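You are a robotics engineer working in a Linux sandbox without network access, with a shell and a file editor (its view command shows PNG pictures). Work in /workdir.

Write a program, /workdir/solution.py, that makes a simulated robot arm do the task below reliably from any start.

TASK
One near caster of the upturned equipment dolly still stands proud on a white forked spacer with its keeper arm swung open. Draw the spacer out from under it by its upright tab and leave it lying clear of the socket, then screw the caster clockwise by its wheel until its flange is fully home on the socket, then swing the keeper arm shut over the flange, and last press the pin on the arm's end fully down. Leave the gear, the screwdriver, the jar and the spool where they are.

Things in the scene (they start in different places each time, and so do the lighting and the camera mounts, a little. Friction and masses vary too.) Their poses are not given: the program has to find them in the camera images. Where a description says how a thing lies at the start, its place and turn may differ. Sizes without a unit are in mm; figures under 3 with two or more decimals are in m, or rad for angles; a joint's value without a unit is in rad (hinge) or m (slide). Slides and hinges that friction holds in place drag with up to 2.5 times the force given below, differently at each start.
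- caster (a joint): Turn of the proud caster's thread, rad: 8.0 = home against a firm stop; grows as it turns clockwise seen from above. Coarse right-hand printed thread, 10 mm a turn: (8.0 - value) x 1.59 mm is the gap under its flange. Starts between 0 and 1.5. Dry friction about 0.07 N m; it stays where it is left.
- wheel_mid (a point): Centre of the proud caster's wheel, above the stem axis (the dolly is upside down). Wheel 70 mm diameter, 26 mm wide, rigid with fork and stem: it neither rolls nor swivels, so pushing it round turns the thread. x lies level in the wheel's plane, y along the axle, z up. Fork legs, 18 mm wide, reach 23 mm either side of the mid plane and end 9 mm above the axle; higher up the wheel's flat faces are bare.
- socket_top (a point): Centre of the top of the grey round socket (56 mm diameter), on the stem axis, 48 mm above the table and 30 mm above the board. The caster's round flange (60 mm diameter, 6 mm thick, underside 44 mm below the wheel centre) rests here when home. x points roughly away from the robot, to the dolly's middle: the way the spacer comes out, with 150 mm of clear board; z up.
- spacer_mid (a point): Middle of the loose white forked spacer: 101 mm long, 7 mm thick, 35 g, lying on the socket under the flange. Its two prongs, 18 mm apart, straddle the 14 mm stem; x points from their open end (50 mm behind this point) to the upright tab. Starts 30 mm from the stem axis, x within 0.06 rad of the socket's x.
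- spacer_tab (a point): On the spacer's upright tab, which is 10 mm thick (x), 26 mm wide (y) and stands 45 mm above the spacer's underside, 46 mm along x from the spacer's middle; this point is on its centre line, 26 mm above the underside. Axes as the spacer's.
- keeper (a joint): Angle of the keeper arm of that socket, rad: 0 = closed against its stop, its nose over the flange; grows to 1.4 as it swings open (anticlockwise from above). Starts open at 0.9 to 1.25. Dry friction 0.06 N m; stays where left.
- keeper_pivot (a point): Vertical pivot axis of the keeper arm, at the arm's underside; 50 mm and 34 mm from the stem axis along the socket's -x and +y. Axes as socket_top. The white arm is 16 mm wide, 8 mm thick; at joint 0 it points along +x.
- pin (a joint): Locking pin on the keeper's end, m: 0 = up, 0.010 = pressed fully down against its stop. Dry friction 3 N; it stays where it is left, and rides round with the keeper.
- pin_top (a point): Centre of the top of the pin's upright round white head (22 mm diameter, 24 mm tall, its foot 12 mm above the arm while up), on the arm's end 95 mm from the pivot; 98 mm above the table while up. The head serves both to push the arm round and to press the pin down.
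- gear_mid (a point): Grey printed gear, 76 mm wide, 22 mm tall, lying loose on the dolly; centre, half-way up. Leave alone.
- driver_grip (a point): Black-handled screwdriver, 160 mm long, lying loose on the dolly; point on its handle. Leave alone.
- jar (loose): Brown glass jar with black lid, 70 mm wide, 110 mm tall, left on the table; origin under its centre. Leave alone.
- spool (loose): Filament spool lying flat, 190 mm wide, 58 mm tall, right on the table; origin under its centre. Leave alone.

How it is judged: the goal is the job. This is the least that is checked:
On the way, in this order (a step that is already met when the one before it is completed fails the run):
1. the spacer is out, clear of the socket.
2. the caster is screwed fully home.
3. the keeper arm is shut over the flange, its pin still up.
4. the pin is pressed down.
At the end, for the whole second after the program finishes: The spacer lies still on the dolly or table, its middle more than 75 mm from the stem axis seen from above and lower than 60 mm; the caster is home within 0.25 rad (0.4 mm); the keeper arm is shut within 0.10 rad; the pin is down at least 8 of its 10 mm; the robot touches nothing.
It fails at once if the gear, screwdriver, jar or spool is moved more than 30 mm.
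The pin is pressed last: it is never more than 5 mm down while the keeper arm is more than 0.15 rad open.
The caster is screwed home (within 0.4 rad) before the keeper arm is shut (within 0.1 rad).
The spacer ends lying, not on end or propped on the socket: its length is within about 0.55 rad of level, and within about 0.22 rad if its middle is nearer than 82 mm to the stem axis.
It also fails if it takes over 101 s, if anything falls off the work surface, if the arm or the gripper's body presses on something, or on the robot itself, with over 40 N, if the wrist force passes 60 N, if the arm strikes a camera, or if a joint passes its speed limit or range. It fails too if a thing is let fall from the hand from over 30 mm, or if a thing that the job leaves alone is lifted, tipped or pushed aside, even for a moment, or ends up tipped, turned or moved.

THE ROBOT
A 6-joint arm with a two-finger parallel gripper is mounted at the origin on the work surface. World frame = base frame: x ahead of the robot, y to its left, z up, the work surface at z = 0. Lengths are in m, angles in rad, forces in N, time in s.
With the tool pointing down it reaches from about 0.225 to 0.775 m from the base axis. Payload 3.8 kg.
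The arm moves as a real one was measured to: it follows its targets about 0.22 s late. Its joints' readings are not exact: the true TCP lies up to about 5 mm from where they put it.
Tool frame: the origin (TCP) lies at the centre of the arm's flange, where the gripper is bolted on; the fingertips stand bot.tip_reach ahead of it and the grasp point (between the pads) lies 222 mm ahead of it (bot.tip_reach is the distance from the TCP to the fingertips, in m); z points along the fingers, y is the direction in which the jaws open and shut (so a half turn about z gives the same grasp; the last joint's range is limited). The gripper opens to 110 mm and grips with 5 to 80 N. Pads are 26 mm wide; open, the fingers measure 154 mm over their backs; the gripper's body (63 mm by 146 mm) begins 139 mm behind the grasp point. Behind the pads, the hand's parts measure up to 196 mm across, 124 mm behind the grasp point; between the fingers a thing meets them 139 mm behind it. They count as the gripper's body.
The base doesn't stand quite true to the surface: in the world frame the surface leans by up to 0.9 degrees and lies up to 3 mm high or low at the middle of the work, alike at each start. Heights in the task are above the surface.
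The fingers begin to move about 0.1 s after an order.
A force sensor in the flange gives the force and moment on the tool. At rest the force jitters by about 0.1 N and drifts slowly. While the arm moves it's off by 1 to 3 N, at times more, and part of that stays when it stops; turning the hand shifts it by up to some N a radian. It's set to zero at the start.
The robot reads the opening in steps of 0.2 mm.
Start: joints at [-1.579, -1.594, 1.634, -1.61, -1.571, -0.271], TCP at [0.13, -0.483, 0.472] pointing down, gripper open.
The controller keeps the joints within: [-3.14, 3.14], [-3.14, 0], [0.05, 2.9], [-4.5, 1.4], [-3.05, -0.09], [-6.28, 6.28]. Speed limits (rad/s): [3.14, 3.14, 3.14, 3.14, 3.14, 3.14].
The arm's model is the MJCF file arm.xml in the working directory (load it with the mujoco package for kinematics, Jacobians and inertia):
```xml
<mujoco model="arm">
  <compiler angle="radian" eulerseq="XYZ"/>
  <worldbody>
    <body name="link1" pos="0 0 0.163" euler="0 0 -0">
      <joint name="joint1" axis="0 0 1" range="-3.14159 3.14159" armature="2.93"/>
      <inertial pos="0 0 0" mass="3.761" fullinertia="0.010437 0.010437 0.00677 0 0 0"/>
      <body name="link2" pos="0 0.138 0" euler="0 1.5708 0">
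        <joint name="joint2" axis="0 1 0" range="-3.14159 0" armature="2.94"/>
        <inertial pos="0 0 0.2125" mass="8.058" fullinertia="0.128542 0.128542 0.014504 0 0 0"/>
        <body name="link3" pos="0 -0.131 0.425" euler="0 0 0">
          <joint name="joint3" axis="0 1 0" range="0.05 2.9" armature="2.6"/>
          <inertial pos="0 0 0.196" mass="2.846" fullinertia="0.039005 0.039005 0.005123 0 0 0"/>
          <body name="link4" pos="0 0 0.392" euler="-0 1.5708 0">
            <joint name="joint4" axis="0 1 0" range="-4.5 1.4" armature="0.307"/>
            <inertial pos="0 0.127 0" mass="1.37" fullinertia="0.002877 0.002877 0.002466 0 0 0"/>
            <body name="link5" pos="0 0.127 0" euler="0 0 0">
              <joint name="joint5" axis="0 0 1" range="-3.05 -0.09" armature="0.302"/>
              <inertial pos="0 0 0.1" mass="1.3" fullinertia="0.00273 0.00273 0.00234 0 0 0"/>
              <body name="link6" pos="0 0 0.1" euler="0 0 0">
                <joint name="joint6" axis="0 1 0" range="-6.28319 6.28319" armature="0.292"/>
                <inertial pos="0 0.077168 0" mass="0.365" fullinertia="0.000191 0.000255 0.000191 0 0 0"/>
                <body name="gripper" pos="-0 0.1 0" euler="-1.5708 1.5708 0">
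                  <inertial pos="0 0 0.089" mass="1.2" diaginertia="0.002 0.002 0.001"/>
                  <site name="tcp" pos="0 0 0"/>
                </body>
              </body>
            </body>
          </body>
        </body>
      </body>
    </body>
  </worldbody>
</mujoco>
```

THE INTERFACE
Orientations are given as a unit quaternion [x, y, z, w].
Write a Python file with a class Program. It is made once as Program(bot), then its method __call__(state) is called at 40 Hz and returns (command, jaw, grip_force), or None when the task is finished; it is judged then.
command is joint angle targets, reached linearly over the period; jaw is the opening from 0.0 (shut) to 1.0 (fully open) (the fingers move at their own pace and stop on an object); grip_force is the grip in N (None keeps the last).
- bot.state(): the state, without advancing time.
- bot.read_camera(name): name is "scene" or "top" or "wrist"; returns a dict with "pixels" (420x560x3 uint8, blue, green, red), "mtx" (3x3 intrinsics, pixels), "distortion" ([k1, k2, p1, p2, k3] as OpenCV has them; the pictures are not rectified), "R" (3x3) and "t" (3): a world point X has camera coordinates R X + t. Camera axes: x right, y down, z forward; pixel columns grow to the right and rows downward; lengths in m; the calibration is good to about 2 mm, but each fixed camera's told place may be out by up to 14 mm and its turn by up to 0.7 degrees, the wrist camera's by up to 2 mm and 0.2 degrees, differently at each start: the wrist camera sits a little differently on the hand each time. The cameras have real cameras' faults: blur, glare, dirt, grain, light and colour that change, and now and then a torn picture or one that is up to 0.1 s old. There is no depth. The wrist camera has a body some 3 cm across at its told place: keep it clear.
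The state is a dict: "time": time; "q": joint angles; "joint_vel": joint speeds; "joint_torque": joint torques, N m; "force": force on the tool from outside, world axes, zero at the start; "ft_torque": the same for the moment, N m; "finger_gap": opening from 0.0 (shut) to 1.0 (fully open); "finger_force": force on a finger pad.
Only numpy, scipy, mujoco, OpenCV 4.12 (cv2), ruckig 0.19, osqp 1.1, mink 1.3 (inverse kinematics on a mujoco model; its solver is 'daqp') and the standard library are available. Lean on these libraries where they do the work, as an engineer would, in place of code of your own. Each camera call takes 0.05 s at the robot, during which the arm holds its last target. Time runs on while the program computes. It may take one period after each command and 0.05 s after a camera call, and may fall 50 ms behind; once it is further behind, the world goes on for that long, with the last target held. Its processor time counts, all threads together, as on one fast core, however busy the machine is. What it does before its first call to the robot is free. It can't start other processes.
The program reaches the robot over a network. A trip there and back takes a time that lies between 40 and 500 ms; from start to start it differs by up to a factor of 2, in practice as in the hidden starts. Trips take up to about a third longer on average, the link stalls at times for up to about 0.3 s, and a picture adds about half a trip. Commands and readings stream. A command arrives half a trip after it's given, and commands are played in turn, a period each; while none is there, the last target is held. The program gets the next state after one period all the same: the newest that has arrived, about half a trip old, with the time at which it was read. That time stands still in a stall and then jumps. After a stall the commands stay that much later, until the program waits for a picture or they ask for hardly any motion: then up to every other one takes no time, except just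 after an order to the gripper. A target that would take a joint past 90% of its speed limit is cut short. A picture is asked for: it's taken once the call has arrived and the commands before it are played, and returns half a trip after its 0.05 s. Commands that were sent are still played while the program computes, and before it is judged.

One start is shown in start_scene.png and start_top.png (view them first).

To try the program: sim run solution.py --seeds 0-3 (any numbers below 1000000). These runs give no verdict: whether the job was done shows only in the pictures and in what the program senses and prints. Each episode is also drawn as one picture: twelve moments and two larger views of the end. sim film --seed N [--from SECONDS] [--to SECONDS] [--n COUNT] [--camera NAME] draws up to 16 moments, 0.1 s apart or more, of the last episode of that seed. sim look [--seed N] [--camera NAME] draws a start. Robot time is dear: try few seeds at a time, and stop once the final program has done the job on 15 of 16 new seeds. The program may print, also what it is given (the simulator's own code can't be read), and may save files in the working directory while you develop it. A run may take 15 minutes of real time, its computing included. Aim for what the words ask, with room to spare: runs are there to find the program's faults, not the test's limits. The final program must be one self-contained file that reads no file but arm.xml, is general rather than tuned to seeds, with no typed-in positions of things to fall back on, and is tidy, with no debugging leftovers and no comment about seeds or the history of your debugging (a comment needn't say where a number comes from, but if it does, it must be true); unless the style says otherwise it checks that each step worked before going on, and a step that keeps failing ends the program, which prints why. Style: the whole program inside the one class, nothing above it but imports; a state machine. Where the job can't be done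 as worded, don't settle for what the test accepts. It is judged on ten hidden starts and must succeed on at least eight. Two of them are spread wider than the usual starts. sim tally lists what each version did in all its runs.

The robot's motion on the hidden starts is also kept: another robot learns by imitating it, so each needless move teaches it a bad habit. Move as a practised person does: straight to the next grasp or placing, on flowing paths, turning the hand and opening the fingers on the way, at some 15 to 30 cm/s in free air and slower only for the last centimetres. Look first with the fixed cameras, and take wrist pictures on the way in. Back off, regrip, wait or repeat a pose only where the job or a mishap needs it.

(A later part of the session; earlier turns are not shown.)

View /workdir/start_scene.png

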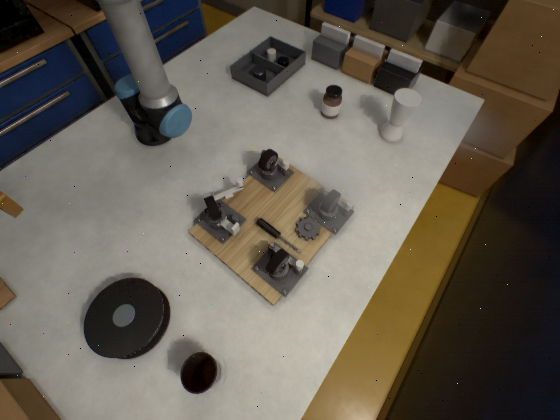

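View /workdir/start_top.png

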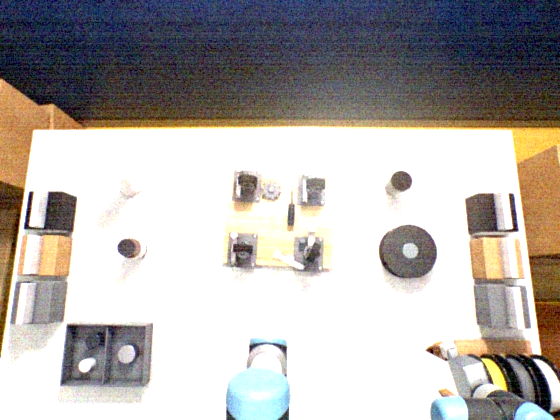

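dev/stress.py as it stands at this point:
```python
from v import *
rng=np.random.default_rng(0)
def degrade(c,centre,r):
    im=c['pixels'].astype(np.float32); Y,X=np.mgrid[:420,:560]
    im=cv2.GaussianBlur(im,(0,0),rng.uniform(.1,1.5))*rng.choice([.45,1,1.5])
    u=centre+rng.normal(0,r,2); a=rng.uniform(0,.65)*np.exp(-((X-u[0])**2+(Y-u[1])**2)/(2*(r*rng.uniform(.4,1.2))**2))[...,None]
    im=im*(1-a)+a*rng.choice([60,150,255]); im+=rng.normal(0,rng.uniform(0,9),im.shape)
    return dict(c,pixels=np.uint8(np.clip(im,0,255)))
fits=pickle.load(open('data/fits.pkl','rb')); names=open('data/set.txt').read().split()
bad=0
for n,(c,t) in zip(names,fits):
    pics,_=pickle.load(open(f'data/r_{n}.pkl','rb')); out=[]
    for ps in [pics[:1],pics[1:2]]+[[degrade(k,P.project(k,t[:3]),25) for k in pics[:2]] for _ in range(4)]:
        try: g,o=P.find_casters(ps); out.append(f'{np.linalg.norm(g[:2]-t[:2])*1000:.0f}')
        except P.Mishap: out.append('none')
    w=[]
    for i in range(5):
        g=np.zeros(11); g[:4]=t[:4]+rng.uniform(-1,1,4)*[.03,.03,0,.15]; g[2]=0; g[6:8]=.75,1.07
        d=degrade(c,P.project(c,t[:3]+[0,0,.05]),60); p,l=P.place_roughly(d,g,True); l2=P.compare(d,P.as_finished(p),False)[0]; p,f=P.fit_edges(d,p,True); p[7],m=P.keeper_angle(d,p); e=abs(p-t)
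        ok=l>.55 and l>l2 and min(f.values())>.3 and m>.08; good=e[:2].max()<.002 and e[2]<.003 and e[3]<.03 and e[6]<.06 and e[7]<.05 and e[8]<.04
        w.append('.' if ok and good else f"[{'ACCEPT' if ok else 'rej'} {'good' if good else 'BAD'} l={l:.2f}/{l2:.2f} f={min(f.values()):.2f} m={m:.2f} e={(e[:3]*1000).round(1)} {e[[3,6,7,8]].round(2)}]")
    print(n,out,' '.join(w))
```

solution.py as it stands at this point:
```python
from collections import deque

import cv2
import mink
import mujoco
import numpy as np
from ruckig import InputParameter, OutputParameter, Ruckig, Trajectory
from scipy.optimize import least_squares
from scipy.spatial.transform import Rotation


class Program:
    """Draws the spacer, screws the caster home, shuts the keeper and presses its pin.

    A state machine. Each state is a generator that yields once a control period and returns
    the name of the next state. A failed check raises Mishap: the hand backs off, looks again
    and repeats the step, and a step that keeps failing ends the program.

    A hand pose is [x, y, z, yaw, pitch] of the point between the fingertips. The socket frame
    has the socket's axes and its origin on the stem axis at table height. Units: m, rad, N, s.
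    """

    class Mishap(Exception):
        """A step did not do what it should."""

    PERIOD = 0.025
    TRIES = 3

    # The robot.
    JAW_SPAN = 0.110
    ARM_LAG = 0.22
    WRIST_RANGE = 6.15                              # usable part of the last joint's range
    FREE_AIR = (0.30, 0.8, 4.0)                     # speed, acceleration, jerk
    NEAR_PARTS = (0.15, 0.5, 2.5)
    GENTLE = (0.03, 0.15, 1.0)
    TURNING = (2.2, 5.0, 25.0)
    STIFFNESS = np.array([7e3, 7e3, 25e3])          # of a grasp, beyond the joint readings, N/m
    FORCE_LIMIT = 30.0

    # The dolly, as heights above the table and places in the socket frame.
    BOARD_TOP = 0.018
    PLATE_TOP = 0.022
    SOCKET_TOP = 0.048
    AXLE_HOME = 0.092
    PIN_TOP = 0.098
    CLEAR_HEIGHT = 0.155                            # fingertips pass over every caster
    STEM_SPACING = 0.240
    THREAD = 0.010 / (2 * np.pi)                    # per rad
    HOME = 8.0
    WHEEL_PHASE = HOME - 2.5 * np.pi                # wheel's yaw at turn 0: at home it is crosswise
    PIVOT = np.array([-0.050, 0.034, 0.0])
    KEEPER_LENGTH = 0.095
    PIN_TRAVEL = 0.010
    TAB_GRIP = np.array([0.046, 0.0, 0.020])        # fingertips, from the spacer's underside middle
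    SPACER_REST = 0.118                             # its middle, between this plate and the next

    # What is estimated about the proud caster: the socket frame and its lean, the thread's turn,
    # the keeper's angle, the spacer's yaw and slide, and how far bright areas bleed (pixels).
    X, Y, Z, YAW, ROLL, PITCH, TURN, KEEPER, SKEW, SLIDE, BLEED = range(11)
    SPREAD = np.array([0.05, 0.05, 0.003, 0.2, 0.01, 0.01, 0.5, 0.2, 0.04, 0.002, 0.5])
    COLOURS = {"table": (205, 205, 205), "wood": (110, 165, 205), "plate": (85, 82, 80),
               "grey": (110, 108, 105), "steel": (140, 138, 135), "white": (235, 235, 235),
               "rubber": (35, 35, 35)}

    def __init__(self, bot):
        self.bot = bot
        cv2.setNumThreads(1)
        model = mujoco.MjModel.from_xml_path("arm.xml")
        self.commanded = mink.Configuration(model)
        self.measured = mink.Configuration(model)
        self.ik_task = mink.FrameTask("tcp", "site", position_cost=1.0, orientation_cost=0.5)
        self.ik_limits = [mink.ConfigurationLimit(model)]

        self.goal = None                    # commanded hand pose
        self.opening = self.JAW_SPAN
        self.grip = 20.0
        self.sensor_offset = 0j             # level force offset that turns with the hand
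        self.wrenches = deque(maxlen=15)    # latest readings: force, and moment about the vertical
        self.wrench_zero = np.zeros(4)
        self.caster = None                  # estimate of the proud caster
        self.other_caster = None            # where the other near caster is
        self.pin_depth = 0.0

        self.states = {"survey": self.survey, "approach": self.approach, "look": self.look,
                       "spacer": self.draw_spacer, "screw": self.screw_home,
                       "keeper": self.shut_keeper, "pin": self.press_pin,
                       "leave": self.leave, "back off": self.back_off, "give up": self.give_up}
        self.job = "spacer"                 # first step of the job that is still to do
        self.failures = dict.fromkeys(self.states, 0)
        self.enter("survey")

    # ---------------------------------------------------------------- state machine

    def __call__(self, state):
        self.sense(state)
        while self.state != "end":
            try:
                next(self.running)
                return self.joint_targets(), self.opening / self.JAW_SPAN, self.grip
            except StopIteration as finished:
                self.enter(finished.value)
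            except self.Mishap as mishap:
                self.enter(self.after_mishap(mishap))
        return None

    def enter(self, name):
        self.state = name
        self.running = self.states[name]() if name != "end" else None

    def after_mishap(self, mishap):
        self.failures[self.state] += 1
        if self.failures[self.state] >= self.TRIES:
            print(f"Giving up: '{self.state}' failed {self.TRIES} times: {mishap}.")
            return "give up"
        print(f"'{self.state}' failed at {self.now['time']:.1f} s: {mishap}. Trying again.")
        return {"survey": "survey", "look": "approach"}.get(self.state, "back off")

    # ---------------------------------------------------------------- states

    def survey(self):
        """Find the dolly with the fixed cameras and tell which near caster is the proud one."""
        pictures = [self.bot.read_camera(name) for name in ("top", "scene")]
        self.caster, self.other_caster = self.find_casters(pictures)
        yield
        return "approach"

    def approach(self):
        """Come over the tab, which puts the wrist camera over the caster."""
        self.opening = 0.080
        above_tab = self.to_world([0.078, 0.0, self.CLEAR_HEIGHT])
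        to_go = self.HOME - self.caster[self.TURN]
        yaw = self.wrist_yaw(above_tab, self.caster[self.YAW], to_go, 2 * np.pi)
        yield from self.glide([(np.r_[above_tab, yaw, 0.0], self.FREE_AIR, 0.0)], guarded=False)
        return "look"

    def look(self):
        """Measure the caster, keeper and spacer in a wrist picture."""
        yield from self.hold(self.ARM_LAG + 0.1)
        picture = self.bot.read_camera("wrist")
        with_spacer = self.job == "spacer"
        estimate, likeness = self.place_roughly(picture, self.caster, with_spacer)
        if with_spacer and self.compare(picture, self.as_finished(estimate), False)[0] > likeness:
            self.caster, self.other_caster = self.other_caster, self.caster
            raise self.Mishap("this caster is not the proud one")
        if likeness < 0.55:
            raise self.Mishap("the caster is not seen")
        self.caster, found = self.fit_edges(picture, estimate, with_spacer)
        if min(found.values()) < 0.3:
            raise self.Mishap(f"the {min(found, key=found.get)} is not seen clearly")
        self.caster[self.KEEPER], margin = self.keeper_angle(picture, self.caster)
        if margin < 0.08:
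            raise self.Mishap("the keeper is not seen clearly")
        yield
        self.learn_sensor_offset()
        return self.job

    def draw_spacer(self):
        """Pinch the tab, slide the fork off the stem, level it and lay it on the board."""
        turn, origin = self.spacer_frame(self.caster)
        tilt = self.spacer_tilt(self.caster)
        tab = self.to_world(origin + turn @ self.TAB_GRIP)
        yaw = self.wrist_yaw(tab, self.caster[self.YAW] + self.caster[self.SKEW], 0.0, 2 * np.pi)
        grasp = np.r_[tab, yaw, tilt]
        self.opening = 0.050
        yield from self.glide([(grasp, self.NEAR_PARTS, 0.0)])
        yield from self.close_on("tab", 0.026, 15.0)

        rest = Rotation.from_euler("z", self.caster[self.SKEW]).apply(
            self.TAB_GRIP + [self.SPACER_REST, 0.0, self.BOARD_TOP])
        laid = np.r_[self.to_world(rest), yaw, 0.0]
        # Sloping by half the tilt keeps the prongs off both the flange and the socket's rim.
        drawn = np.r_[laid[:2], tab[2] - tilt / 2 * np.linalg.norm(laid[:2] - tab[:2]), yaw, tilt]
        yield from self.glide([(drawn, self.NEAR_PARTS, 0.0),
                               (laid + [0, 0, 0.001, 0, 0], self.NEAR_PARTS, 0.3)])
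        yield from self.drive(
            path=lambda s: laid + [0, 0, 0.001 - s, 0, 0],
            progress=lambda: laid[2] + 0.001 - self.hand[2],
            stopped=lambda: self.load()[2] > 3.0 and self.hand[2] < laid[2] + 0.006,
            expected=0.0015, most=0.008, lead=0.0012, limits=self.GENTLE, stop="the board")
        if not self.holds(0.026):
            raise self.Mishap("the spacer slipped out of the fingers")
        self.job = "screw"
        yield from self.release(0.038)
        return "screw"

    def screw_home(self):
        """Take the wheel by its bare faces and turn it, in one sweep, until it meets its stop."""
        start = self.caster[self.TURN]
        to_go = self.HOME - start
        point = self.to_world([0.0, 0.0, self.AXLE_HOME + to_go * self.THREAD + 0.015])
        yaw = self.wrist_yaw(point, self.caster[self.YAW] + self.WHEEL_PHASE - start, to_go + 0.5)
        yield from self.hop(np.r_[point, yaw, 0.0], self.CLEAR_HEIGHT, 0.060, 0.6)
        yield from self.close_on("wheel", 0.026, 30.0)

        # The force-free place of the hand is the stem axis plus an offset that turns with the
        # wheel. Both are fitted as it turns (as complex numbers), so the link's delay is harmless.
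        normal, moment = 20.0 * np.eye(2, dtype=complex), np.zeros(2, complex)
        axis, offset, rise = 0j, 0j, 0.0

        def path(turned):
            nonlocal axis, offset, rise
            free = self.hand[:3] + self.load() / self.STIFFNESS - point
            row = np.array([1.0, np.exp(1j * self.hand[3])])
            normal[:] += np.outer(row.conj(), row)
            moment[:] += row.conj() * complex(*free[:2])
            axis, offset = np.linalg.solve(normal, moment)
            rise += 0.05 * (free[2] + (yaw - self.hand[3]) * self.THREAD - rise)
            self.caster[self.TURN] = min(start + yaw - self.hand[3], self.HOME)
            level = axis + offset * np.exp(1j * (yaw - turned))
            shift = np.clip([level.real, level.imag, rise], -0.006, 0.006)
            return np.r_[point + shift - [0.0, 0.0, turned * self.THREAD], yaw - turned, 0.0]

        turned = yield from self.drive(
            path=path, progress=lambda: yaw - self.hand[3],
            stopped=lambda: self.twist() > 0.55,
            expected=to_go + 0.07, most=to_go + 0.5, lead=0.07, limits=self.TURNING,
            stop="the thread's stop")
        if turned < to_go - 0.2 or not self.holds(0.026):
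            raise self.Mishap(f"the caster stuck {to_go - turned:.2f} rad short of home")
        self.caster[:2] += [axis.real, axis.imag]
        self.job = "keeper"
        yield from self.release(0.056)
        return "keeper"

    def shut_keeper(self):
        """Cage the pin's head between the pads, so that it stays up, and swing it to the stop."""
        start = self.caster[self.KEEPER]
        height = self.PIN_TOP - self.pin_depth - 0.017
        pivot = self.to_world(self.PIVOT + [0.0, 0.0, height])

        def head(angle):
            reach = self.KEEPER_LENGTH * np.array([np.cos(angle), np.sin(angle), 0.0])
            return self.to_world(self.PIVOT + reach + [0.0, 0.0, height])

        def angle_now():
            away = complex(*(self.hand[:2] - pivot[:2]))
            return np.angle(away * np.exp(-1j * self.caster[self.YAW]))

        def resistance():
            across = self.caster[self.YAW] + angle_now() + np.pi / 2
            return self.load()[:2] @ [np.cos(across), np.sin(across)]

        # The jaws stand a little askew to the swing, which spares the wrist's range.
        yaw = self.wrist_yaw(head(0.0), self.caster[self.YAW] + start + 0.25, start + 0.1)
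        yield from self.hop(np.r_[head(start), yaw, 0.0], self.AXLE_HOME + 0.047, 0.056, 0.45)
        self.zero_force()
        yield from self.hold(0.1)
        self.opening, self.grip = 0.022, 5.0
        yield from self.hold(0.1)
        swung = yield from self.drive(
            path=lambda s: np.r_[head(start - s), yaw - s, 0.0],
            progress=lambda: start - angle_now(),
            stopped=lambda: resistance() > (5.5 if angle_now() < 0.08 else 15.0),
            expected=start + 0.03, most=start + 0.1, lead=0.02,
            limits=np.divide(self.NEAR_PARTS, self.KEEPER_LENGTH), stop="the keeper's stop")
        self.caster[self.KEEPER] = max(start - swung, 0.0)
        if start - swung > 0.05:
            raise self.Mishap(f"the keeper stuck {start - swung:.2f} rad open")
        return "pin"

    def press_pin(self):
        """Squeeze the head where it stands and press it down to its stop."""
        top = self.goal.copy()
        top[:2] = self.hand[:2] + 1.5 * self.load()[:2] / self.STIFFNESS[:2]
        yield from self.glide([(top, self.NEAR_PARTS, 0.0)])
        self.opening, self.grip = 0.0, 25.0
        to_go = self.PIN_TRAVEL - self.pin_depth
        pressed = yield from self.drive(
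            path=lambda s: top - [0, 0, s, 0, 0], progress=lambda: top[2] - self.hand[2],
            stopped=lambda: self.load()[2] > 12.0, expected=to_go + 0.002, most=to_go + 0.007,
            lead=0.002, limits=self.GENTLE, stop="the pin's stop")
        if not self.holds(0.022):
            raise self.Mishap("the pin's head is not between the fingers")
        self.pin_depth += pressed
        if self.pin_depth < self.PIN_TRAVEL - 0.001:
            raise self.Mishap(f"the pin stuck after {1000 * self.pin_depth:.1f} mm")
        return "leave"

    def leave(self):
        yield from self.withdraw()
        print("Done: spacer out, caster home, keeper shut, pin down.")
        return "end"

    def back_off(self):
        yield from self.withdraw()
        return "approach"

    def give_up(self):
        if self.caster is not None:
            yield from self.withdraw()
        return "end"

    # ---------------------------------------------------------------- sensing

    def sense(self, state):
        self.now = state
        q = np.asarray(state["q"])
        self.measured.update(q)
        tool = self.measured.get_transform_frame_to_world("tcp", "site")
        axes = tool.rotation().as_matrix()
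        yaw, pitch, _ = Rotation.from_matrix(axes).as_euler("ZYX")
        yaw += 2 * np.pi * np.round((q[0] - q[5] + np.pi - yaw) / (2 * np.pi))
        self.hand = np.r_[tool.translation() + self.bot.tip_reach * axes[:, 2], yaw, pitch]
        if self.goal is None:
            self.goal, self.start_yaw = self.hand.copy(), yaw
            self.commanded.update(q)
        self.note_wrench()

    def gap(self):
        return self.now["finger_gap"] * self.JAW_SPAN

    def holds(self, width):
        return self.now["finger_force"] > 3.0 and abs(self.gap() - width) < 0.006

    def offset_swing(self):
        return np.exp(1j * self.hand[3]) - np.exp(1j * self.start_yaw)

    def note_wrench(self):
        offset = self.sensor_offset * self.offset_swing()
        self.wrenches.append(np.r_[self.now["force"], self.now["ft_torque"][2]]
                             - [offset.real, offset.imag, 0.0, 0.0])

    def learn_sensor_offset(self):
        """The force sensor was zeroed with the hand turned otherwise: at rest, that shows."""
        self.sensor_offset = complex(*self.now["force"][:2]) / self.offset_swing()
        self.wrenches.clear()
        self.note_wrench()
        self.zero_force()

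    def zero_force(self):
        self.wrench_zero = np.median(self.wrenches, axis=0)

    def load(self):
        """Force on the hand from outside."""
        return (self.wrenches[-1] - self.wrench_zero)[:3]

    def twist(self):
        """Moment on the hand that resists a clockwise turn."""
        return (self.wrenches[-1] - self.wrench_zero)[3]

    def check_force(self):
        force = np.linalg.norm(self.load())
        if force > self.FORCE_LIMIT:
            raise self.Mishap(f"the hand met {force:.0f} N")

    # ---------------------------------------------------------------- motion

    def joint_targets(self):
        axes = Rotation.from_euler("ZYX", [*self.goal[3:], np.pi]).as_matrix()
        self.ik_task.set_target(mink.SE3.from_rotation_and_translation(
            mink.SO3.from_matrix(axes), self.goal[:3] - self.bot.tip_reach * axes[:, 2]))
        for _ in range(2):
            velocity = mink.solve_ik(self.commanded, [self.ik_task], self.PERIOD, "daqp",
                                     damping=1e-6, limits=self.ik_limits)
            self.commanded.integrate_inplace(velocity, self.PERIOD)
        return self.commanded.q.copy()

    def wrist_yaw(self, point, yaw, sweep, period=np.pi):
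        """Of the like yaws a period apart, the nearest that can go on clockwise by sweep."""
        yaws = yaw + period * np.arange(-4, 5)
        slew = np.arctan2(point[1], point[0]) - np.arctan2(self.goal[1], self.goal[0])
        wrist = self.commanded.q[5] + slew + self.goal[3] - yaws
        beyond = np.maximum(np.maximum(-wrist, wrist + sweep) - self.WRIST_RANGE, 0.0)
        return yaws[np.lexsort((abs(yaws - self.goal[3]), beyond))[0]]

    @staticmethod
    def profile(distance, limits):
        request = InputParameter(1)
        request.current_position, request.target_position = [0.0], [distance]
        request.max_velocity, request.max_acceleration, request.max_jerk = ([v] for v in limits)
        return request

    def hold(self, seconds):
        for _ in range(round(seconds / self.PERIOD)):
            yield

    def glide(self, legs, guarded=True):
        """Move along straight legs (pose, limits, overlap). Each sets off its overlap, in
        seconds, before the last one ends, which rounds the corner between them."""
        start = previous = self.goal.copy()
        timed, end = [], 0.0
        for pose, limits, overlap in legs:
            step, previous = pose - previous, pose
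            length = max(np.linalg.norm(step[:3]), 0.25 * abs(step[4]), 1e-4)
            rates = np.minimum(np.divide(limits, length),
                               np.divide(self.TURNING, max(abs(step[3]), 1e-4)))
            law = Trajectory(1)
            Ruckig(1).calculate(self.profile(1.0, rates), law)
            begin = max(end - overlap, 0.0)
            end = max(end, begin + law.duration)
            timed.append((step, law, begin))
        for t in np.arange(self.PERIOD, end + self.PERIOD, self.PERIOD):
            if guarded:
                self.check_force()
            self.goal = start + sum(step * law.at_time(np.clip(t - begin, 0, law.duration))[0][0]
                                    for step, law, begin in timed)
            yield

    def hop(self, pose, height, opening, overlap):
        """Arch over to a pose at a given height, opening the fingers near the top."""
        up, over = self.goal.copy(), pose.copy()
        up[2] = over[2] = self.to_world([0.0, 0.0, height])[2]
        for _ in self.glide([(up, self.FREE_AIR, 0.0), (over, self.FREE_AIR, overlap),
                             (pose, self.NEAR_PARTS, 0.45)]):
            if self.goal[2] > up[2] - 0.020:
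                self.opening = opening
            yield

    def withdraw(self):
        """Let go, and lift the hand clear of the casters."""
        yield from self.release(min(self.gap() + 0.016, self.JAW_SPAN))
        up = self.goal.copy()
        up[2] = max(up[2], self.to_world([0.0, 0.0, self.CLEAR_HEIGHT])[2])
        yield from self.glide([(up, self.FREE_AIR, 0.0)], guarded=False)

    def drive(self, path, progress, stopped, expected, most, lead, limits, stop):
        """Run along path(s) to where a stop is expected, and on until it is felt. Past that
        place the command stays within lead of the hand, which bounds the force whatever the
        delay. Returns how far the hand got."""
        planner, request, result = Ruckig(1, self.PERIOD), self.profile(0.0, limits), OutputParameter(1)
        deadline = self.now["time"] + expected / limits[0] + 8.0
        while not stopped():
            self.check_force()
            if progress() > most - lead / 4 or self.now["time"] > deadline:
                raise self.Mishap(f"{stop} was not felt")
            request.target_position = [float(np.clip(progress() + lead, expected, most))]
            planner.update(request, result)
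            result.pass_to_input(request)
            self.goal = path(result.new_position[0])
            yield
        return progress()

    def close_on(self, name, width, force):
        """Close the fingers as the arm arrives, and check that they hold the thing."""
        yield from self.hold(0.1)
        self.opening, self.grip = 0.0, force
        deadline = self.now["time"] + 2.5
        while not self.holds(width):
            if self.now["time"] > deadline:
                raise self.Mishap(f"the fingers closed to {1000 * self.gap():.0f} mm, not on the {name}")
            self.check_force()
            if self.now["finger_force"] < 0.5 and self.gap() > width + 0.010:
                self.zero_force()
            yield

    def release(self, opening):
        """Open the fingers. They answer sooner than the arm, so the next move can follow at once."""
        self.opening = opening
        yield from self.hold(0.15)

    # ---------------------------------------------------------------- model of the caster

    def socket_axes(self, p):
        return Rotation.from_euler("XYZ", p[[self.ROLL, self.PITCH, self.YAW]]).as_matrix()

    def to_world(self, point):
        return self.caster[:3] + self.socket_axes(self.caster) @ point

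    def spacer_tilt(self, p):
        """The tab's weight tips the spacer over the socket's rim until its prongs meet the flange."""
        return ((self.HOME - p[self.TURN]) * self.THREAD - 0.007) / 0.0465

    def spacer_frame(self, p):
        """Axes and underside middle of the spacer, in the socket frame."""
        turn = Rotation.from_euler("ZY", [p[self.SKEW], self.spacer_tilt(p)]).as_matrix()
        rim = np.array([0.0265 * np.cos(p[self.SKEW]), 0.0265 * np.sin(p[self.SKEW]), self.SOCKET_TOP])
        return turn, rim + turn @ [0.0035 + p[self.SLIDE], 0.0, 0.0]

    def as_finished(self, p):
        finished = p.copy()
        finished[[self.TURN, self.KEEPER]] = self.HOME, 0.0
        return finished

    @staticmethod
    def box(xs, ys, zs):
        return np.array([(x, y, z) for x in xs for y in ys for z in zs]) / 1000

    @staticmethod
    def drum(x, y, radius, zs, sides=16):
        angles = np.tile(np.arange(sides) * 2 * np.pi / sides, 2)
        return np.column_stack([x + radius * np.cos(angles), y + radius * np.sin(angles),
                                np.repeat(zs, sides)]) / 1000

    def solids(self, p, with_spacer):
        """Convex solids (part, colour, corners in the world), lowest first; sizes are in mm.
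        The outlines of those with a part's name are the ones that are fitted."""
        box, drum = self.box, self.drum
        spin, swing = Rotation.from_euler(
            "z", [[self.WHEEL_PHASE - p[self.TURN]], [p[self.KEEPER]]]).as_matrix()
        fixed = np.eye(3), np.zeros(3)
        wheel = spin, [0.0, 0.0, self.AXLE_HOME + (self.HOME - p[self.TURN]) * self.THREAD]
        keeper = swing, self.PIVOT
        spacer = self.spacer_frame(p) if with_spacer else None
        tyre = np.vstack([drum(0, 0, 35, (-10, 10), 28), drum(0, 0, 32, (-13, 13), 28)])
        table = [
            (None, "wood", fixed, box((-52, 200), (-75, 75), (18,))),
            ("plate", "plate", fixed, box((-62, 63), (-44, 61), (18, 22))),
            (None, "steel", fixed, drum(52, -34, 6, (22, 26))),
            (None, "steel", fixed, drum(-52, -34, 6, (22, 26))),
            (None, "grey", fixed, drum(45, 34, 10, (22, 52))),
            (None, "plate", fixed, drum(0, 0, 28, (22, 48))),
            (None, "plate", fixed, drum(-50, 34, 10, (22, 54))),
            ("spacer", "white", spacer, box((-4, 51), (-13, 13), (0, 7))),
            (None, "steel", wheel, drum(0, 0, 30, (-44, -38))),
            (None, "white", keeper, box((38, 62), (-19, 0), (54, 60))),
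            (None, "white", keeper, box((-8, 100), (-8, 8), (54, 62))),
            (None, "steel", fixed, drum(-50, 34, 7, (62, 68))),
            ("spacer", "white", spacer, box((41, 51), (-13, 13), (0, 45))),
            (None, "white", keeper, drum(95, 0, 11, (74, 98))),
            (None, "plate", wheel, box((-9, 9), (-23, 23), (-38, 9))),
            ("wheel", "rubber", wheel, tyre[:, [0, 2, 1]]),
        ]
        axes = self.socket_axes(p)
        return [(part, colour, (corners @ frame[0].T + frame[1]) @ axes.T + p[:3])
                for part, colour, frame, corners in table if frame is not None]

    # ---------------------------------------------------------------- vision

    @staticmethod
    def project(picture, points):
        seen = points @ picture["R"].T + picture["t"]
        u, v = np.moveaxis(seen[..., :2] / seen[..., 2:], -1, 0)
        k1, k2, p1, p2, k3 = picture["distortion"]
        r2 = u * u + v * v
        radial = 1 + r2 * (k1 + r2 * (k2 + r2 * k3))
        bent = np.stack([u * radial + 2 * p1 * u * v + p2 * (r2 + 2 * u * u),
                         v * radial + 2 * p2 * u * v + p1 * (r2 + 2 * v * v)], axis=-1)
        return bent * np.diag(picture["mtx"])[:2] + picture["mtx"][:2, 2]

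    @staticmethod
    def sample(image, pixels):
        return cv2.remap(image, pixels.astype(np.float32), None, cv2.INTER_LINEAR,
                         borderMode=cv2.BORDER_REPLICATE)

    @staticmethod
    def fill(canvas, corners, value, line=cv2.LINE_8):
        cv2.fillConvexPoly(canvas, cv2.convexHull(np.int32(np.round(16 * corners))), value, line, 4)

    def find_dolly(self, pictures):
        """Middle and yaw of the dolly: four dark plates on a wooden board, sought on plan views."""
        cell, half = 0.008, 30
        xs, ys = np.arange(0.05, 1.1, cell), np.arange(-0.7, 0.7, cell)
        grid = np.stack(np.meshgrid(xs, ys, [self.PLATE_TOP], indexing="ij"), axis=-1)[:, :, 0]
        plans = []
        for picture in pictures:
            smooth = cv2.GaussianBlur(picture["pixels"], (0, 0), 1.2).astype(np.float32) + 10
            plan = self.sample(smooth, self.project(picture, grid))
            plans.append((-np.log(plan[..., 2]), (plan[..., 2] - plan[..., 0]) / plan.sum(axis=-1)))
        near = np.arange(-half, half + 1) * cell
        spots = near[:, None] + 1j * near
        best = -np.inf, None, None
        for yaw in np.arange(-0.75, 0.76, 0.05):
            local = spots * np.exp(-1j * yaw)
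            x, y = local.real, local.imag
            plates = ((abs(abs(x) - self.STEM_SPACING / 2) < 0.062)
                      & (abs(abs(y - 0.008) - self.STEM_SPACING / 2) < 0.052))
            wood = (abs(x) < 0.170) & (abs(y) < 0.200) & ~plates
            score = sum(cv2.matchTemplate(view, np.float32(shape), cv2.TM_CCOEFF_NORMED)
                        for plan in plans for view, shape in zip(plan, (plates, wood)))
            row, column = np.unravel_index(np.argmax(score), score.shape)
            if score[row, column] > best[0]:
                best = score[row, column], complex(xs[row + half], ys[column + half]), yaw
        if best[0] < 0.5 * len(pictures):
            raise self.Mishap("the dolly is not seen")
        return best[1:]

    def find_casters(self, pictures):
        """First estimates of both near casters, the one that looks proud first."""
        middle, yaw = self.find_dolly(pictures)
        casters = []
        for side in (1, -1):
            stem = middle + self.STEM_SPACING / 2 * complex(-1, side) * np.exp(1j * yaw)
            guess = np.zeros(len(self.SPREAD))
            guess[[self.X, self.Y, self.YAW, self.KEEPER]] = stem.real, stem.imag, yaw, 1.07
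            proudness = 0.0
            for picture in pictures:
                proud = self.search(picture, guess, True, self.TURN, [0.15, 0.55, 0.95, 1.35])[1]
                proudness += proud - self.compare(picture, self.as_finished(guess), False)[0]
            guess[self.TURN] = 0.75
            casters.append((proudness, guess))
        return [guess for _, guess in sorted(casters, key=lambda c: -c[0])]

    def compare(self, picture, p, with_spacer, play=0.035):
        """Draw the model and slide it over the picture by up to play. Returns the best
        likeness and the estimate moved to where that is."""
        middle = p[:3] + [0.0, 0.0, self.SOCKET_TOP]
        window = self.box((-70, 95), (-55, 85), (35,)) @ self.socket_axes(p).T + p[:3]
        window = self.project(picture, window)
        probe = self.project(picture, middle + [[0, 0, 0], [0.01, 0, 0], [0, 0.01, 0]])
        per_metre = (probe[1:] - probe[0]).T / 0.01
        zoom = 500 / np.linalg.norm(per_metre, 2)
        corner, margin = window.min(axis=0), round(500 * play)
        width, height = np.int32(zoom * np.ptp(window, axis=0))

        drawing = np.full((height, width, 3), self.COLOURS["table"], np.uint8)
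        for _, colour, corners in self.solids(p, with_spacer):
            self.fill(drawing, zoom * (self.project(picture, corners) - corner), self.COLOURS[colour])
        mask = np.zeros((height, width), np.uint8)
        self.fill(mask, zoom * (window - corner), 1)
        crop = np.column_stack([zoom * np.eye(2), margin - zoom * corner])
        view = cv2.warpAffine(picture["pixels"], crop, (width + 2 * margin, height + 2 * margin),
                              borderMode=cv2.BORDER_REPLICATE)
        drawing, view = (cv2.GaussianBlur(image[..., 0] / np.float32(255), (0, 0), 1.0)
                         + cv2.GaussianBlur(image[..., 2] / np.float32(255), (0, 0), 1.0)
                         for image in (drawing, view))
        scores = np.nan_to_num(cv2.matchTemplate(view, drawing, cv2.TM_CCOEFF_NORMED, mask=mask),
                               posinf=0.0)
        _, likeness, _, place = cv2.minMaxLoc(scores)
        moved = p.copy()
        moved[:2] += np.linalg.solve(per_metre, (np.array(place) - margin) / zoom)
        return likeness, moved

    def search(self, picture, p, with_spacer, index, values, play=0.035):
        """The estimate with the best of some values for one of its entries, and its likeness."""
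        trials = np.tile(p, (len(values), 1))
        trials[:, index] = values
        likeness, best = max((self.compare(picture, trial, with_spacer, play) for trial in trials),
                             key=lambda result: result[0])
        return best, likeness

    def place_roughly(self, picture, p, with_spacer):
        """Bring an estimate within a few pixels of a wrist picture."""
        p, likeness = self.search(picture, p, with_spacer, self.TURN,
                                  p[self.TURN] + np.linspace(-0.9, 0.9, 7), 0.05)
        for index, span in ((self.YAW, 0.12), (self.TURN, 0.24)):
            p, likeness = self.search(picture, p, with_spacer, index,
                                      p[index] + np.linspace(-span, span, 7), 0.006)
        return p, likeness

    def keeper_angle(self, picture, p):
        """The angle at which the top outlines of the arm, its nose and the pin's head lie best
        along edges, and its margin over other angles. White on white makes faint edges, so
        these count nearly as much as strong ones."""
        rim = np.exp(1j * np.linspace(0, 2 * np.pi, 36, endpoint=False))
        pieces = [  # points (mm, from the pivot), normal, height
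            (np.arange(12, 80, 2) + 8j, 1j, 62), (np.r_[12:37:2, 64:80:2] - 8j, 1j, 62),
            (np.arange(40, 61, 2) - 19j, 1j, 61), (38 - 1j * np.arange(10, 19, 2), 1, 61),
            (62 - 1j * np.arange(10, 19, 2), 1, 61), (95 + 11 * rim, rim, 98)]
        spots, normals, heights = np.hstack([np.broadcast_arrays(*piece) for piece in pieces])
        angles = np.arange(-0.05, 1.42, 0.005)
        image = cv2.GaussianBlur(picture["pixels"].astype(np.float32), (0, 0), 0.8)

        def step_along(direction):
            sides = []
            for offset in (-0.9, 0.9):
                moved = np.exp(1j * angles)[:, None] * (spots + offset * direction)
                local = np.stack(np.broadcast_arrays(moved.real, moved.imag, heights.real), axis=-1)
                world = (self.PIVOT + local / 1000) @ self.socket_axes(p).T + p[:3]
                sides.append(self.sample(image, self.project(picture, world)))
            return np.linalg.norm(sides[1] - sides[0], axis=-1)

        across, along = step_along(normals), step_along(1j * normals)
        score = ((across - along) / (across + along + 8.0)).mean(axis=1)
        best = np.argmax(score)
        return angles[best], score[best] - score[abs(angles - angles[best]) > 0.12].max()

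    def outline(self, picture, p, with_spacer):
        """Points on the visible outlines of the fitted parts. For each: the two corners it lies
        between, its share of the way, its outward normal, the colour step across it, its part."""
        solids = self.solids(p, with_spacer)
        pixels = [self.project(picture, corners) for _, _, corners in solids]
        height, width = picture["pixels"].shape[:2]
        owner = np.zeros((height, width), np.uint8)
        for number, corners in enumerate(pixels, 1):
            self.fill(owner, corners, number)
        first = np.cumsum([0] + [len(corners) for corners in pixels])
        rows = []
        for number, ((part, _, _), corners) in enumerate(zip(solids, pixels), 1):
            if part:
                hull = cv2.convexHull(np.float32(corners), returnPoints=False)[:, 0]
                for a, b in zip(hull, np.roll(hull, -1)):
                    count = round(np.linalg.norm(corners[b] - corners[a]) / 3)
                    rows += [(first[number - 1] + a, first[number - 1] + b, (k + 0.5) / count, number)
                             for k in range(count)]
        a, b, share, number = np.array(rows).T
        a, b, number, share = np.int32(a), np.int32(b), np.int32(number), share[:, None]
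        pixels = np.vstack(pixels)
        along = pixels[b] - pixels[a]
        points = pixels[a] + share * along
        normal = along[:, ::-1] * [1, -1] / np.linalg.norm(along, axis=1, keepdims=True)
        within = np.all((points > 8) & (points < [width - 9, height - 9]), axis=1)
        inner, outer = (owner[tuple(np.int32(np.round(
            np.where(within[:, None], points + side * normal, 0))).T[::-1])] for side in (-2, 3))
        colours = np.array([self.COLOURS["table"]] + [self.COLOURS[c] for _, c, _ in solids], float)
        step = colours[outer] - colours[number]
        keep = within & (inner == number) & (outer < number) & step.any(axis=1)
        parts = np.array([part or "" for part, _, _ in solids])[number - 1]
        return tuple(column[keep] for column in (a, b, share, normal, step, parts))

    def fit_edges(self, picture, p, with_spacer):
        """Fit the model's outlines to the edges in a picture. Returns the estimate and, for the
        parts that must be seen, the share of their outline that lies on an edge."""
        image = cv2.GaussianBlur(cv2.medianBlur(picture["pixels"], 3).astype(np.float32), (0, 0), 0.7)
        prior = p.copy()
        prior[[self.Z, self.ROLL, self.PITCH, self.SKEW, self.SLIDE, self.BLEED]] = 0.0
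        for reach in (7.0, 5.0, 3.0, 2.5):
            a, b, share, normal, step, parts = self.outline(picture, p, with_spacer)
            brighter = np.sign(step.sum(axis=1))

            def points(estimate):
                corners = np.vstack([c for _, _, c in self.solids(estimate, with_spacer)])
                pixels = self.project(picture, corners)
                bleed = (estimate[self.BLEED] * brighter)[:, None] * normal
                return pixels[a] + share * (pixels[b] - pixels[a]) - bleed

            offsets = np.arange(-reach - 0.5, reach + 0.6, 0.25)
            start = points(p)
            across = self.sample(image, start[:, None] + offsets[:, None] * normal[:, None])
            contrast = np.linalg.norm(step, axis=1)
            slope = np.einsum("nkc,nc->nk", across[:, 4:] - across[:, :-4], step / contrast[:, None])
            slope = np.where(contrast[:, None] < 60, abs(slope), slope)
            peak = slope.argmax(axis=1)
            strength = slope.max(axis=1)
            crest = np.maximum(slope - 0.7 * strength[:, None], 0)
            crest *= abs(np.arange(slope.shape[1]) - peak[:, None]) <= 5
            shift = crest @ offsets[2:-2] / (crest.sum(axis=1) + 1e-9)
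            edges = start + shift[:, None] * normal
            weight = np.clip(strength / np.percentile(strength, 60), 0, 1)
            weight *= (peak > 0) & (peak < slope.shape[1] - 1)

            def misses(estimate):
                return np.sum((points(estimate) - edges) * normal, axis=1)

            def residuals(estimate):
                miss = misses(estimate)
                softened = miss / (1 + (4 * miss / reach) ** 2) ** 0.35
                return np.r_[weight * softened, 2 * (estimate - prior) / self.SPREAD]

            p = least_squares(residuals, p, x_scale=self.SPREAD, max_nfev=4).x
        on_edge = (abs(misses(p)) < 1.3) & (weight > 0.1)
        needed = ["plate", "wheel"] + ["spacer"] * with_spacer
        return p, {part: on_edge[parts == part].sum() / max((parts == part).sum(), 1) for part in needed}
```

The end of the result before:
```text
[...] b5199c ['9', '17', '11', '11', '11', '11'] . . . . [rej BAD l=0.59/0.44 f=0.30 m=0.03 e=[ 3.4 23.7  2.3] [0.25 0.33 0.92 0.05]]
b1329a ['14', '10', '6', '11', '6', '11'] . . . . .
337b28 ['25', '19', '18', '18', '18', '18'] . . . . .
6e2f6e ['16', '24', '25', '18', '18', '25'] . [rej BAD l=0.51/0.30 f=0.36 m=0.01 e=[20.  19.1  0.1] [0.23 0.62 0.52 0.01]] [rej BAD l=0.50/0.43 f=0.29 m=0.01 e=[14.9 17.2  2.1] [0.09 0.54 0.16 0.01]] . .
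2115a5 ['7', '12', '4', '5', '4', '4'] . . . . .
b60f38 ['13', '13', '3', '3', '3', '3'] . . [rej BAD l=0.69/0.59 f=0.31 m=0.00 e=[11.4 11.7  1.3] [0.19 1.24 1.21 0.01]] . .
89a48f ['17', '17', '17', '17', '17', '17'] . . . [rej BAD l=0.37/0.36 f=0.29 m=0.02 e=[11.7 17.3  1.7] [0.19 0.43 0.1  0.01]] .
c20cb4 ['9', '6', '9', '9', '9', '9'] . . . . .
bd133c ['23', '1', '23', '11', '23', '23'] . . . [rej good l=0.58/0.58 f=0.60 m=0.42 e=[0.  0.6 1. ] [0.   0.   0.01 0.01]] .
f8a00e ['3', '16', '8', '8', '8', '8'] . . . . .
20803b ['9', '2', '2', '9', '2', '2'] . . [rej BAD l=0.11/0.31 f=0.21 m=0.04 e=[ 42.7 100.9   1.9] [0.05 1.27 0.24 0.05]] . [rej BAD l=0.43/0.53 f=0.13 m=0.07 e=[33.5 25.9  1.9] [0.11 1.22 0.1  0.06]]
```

```bash
cd /workdir; python - <<'E'
s=open('solution.py').read()
def rep(a,b):
    global s
    assert s.count(a)==1,(a,s.count(a)); s=s.replace(a,b)
rep('''        drawing, view = (cv2.GaussianBlur(image[..., 0] / np.float32(255), (0, 0), 1.0)
                         + cv2.GaussianBlur(image[..., 2] / np.float32(255), (0, 0), 1.0)
                         for image in (drawing, view))
        scores = np.nan_to_num(cv2.matchTemplate(view, drawing, cv2.TM_CCOEFF_NORMED, mask=mask),
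                               posinf=0.0)
''','''        scores = np.nan_to_num(cv2.matchTemplate(self.detail(view), self.detail(drawing),
                                                 cv2.TM_CCOEFF_NORMED, mask=mask), posinf=0.0)
''')
rep('''    def find_dolly(''','''    @staticmethod
    def detail(image):
        """Brightness, without the grain and without broad shadow or glare."""
        grey = np.log(cv2.GaussianBlur(np.float32(image[..., 0]) + image[..., 2], (0, 0), 1.0) + 40)
        return grey - cv2.blur(grey, (21, 21))

    def find_dolly(''')
rep('''        p, likeness = self.search(picture, p, with_spacer, self.TURN,
                                  p[self.TURN] + np.linspace(-0.9, 0.9, 7), 0.05)
        for index, span in ((self.YAW, 0.12), (self.TURN, 0.24)):
            p, likeness = self.search(picture, p, with_spacer, index,
                                      p[index] + np.linspace(-span, span, 7), 0.006)
        return p, likeness
''','''        p, _ = self.search(picture, p, with_spacer, [-0.1, 0.0, 0.1], np.linspace(-0.9, 0.9, 7), 0.05)
        return self.search(picture, p, with_spacer, np.linspace(-0.08, 0.08, 5),
                           np.linspace(-0.2, 0.2, 5), 0.006)
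''')
a=s.index("    def search("); b=s.index("    def place_roughly(")
s=s[:a]+'''    def search(self, picture, p, with_spacer, yaws, turns, play=0.035):
        """Try changes of the yaw and the turn. Returns the best estimate and its likeness."""
        results = []
        for yaw in yaws:
            for turn in turns:
                trial = p.copy()
                trial[[self.YAW, self.TURN]] += yaw, turn
                results.append(self.compare(picture, trial, with_spacer, play))
        likeness, best = max(results, key=lambda result: result[0])
        return best, likeness

'''+s[b:]
rep('''            guess[[self.X, self.Y, self.YAW, self.KEEPER]] = stem.real, stem.imag, yaw, 1.07
''','''            guess[[self.X, self.Y, self.YAW]] = stem.real, stem.imag, yaw
            guess[[self.TURN, self.KEEPER]] = 0.75, 1.07    # middles of their starting ranges
''')
rep("self.search(picture, guess, True, self.TURN, [0.15, 0.55, 0.95, 1.35])[1]","self.search(picture, guess, True, [0.0], np.linspace(-0.6, 0.6, 4))[1]")
rep("            guess[self.TURN] = 0.75\n","")
rep('''        self.caster, found = self.fit_edges(picture, estimate, with_spacer)
''','''        self.caster[:2] = estimate[:2]
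        estimate, found = self.fit_edges(picture, estimate, with_spacer)
''')
rep('''        self.caster[self.KEEPER], margin = self.keeper_angle(picture, self.caster)
''','''        estimate[self.KEEPER], margin = self.keeper_angle(picture, estimate)
''')
rep('''            raise self.Mishap("the keeper is not seen clearly")
''','''            raise self.Mishap("the keeper is not seen clearly")
        self.caster = estimate
''')
open('solution.py','w').write(s)
E
cd dev; sed -i "s/w.append('.' if ok and good else/w.append(f'{l:.2f}\/{l2:.2f}' if ok and good else/; s/l>.55/l>.4/" stress.py; OMP_NUM_THREADS=1 python stress.py; python k.py | cut -c 85-
```

```text
37d5c5 ['19', '12', '12', '12', '12', '12'] 0.65/0.22 0.65/0.24 0.60/0.19 0.64/0.22 0.63/0.23
767d2d ['3', '10', '3', '3', '3', '9'] 0.68/0.16 0.67/0.17 0.66/0.18 0.66/0.22 0.61/0.29
ce6a13 ['5', '3', '5', '5', '5', '5'] 0.69/0.25 0.68/0.25 0.66/0.29 0.66/0.25 0.66/0.23
c20212 ['20', '29', '29', '28', '28', '29'] 0.72/0.31 0.71/0.31 0.71/0.32 0.73/0.33 0.73/0.32
b5199c ['9', '17', '11', '11', '11', '11'] 0.70/0.22 0.68/0.22 0.69/0.28 0.70/0.22 0.65/0.33
b1329a ['14', '10', '6', '11', '6', '11'] 0.72/0.34 0.68/0.34 0.63/0.33 0.72/0.33 0.71/0.34
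337b28 ['25', '19', '18', '18', '18', '18'] 0.74/0.28 0.76/0.28 0.76/0.29 0.71/0.32 0.69/0.29
6e2f6e ['16', '24', '25', '18', '18', '25'] 0.80/0.31 0.67/0.27 0.64/0.27 0.82/0.31 0.82/0.31
2115a5 ['7', '12', '4', '5', '4', '4'] 0.68/0.36 0.66/0.35 0.68/0.34 0.70/0.34 0.71/0.36
b60f38 ['13', '13', '3', '3', '3', '3'] 0.66/0.39 0.66/0.40 0.57/0.35 0.64/0.40 0.67/0.38
89a48f ['17', '17', '17', '17', '17', '17'] 0.62/0.24 0.62/0.27 0.64/0.26 0.55/0.23 0.62/0.26
c20cb4 ['9', '6', '9', '9', '9', '9'] 0.73/0.32 0.71/0.36 0.73/0.35 0.71/0.35 0.71/0.29
bd133c ['23', '1', '23', '11', '23', '23'] 0.71/0.36 0.67/0.36 0.60/0.33 0.58/0.32 0.63/0.35
f8a00e ['3', '16', '8', '8', '8', '8'] 0.71/0.33 0.70/0.33 0.71/0.34 0.69/0.34 0.70/0.34
20803b ['9', '2', '2', '9', '2', '2'] 0.61/0.31 0.67/0.31 0.51/0.22 0.66/0.32 0.62/0.30
Traceback (most recent call last):
  File "/workdir/dev/k.py", line 9, in <module>
    p,l=P.place_roughly(c,g,True); p,f=P.fit_edges(c,p,True); t=time.time(); k,m=P.keeper_angle(c,p); t=time.time()-t; p[7]=k; mid=P.free_board(c,p)
                                                                                                                                   ^^^^^^^^^^^^
AttributeError: 'Program' object has no attribute 'free_board'
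```

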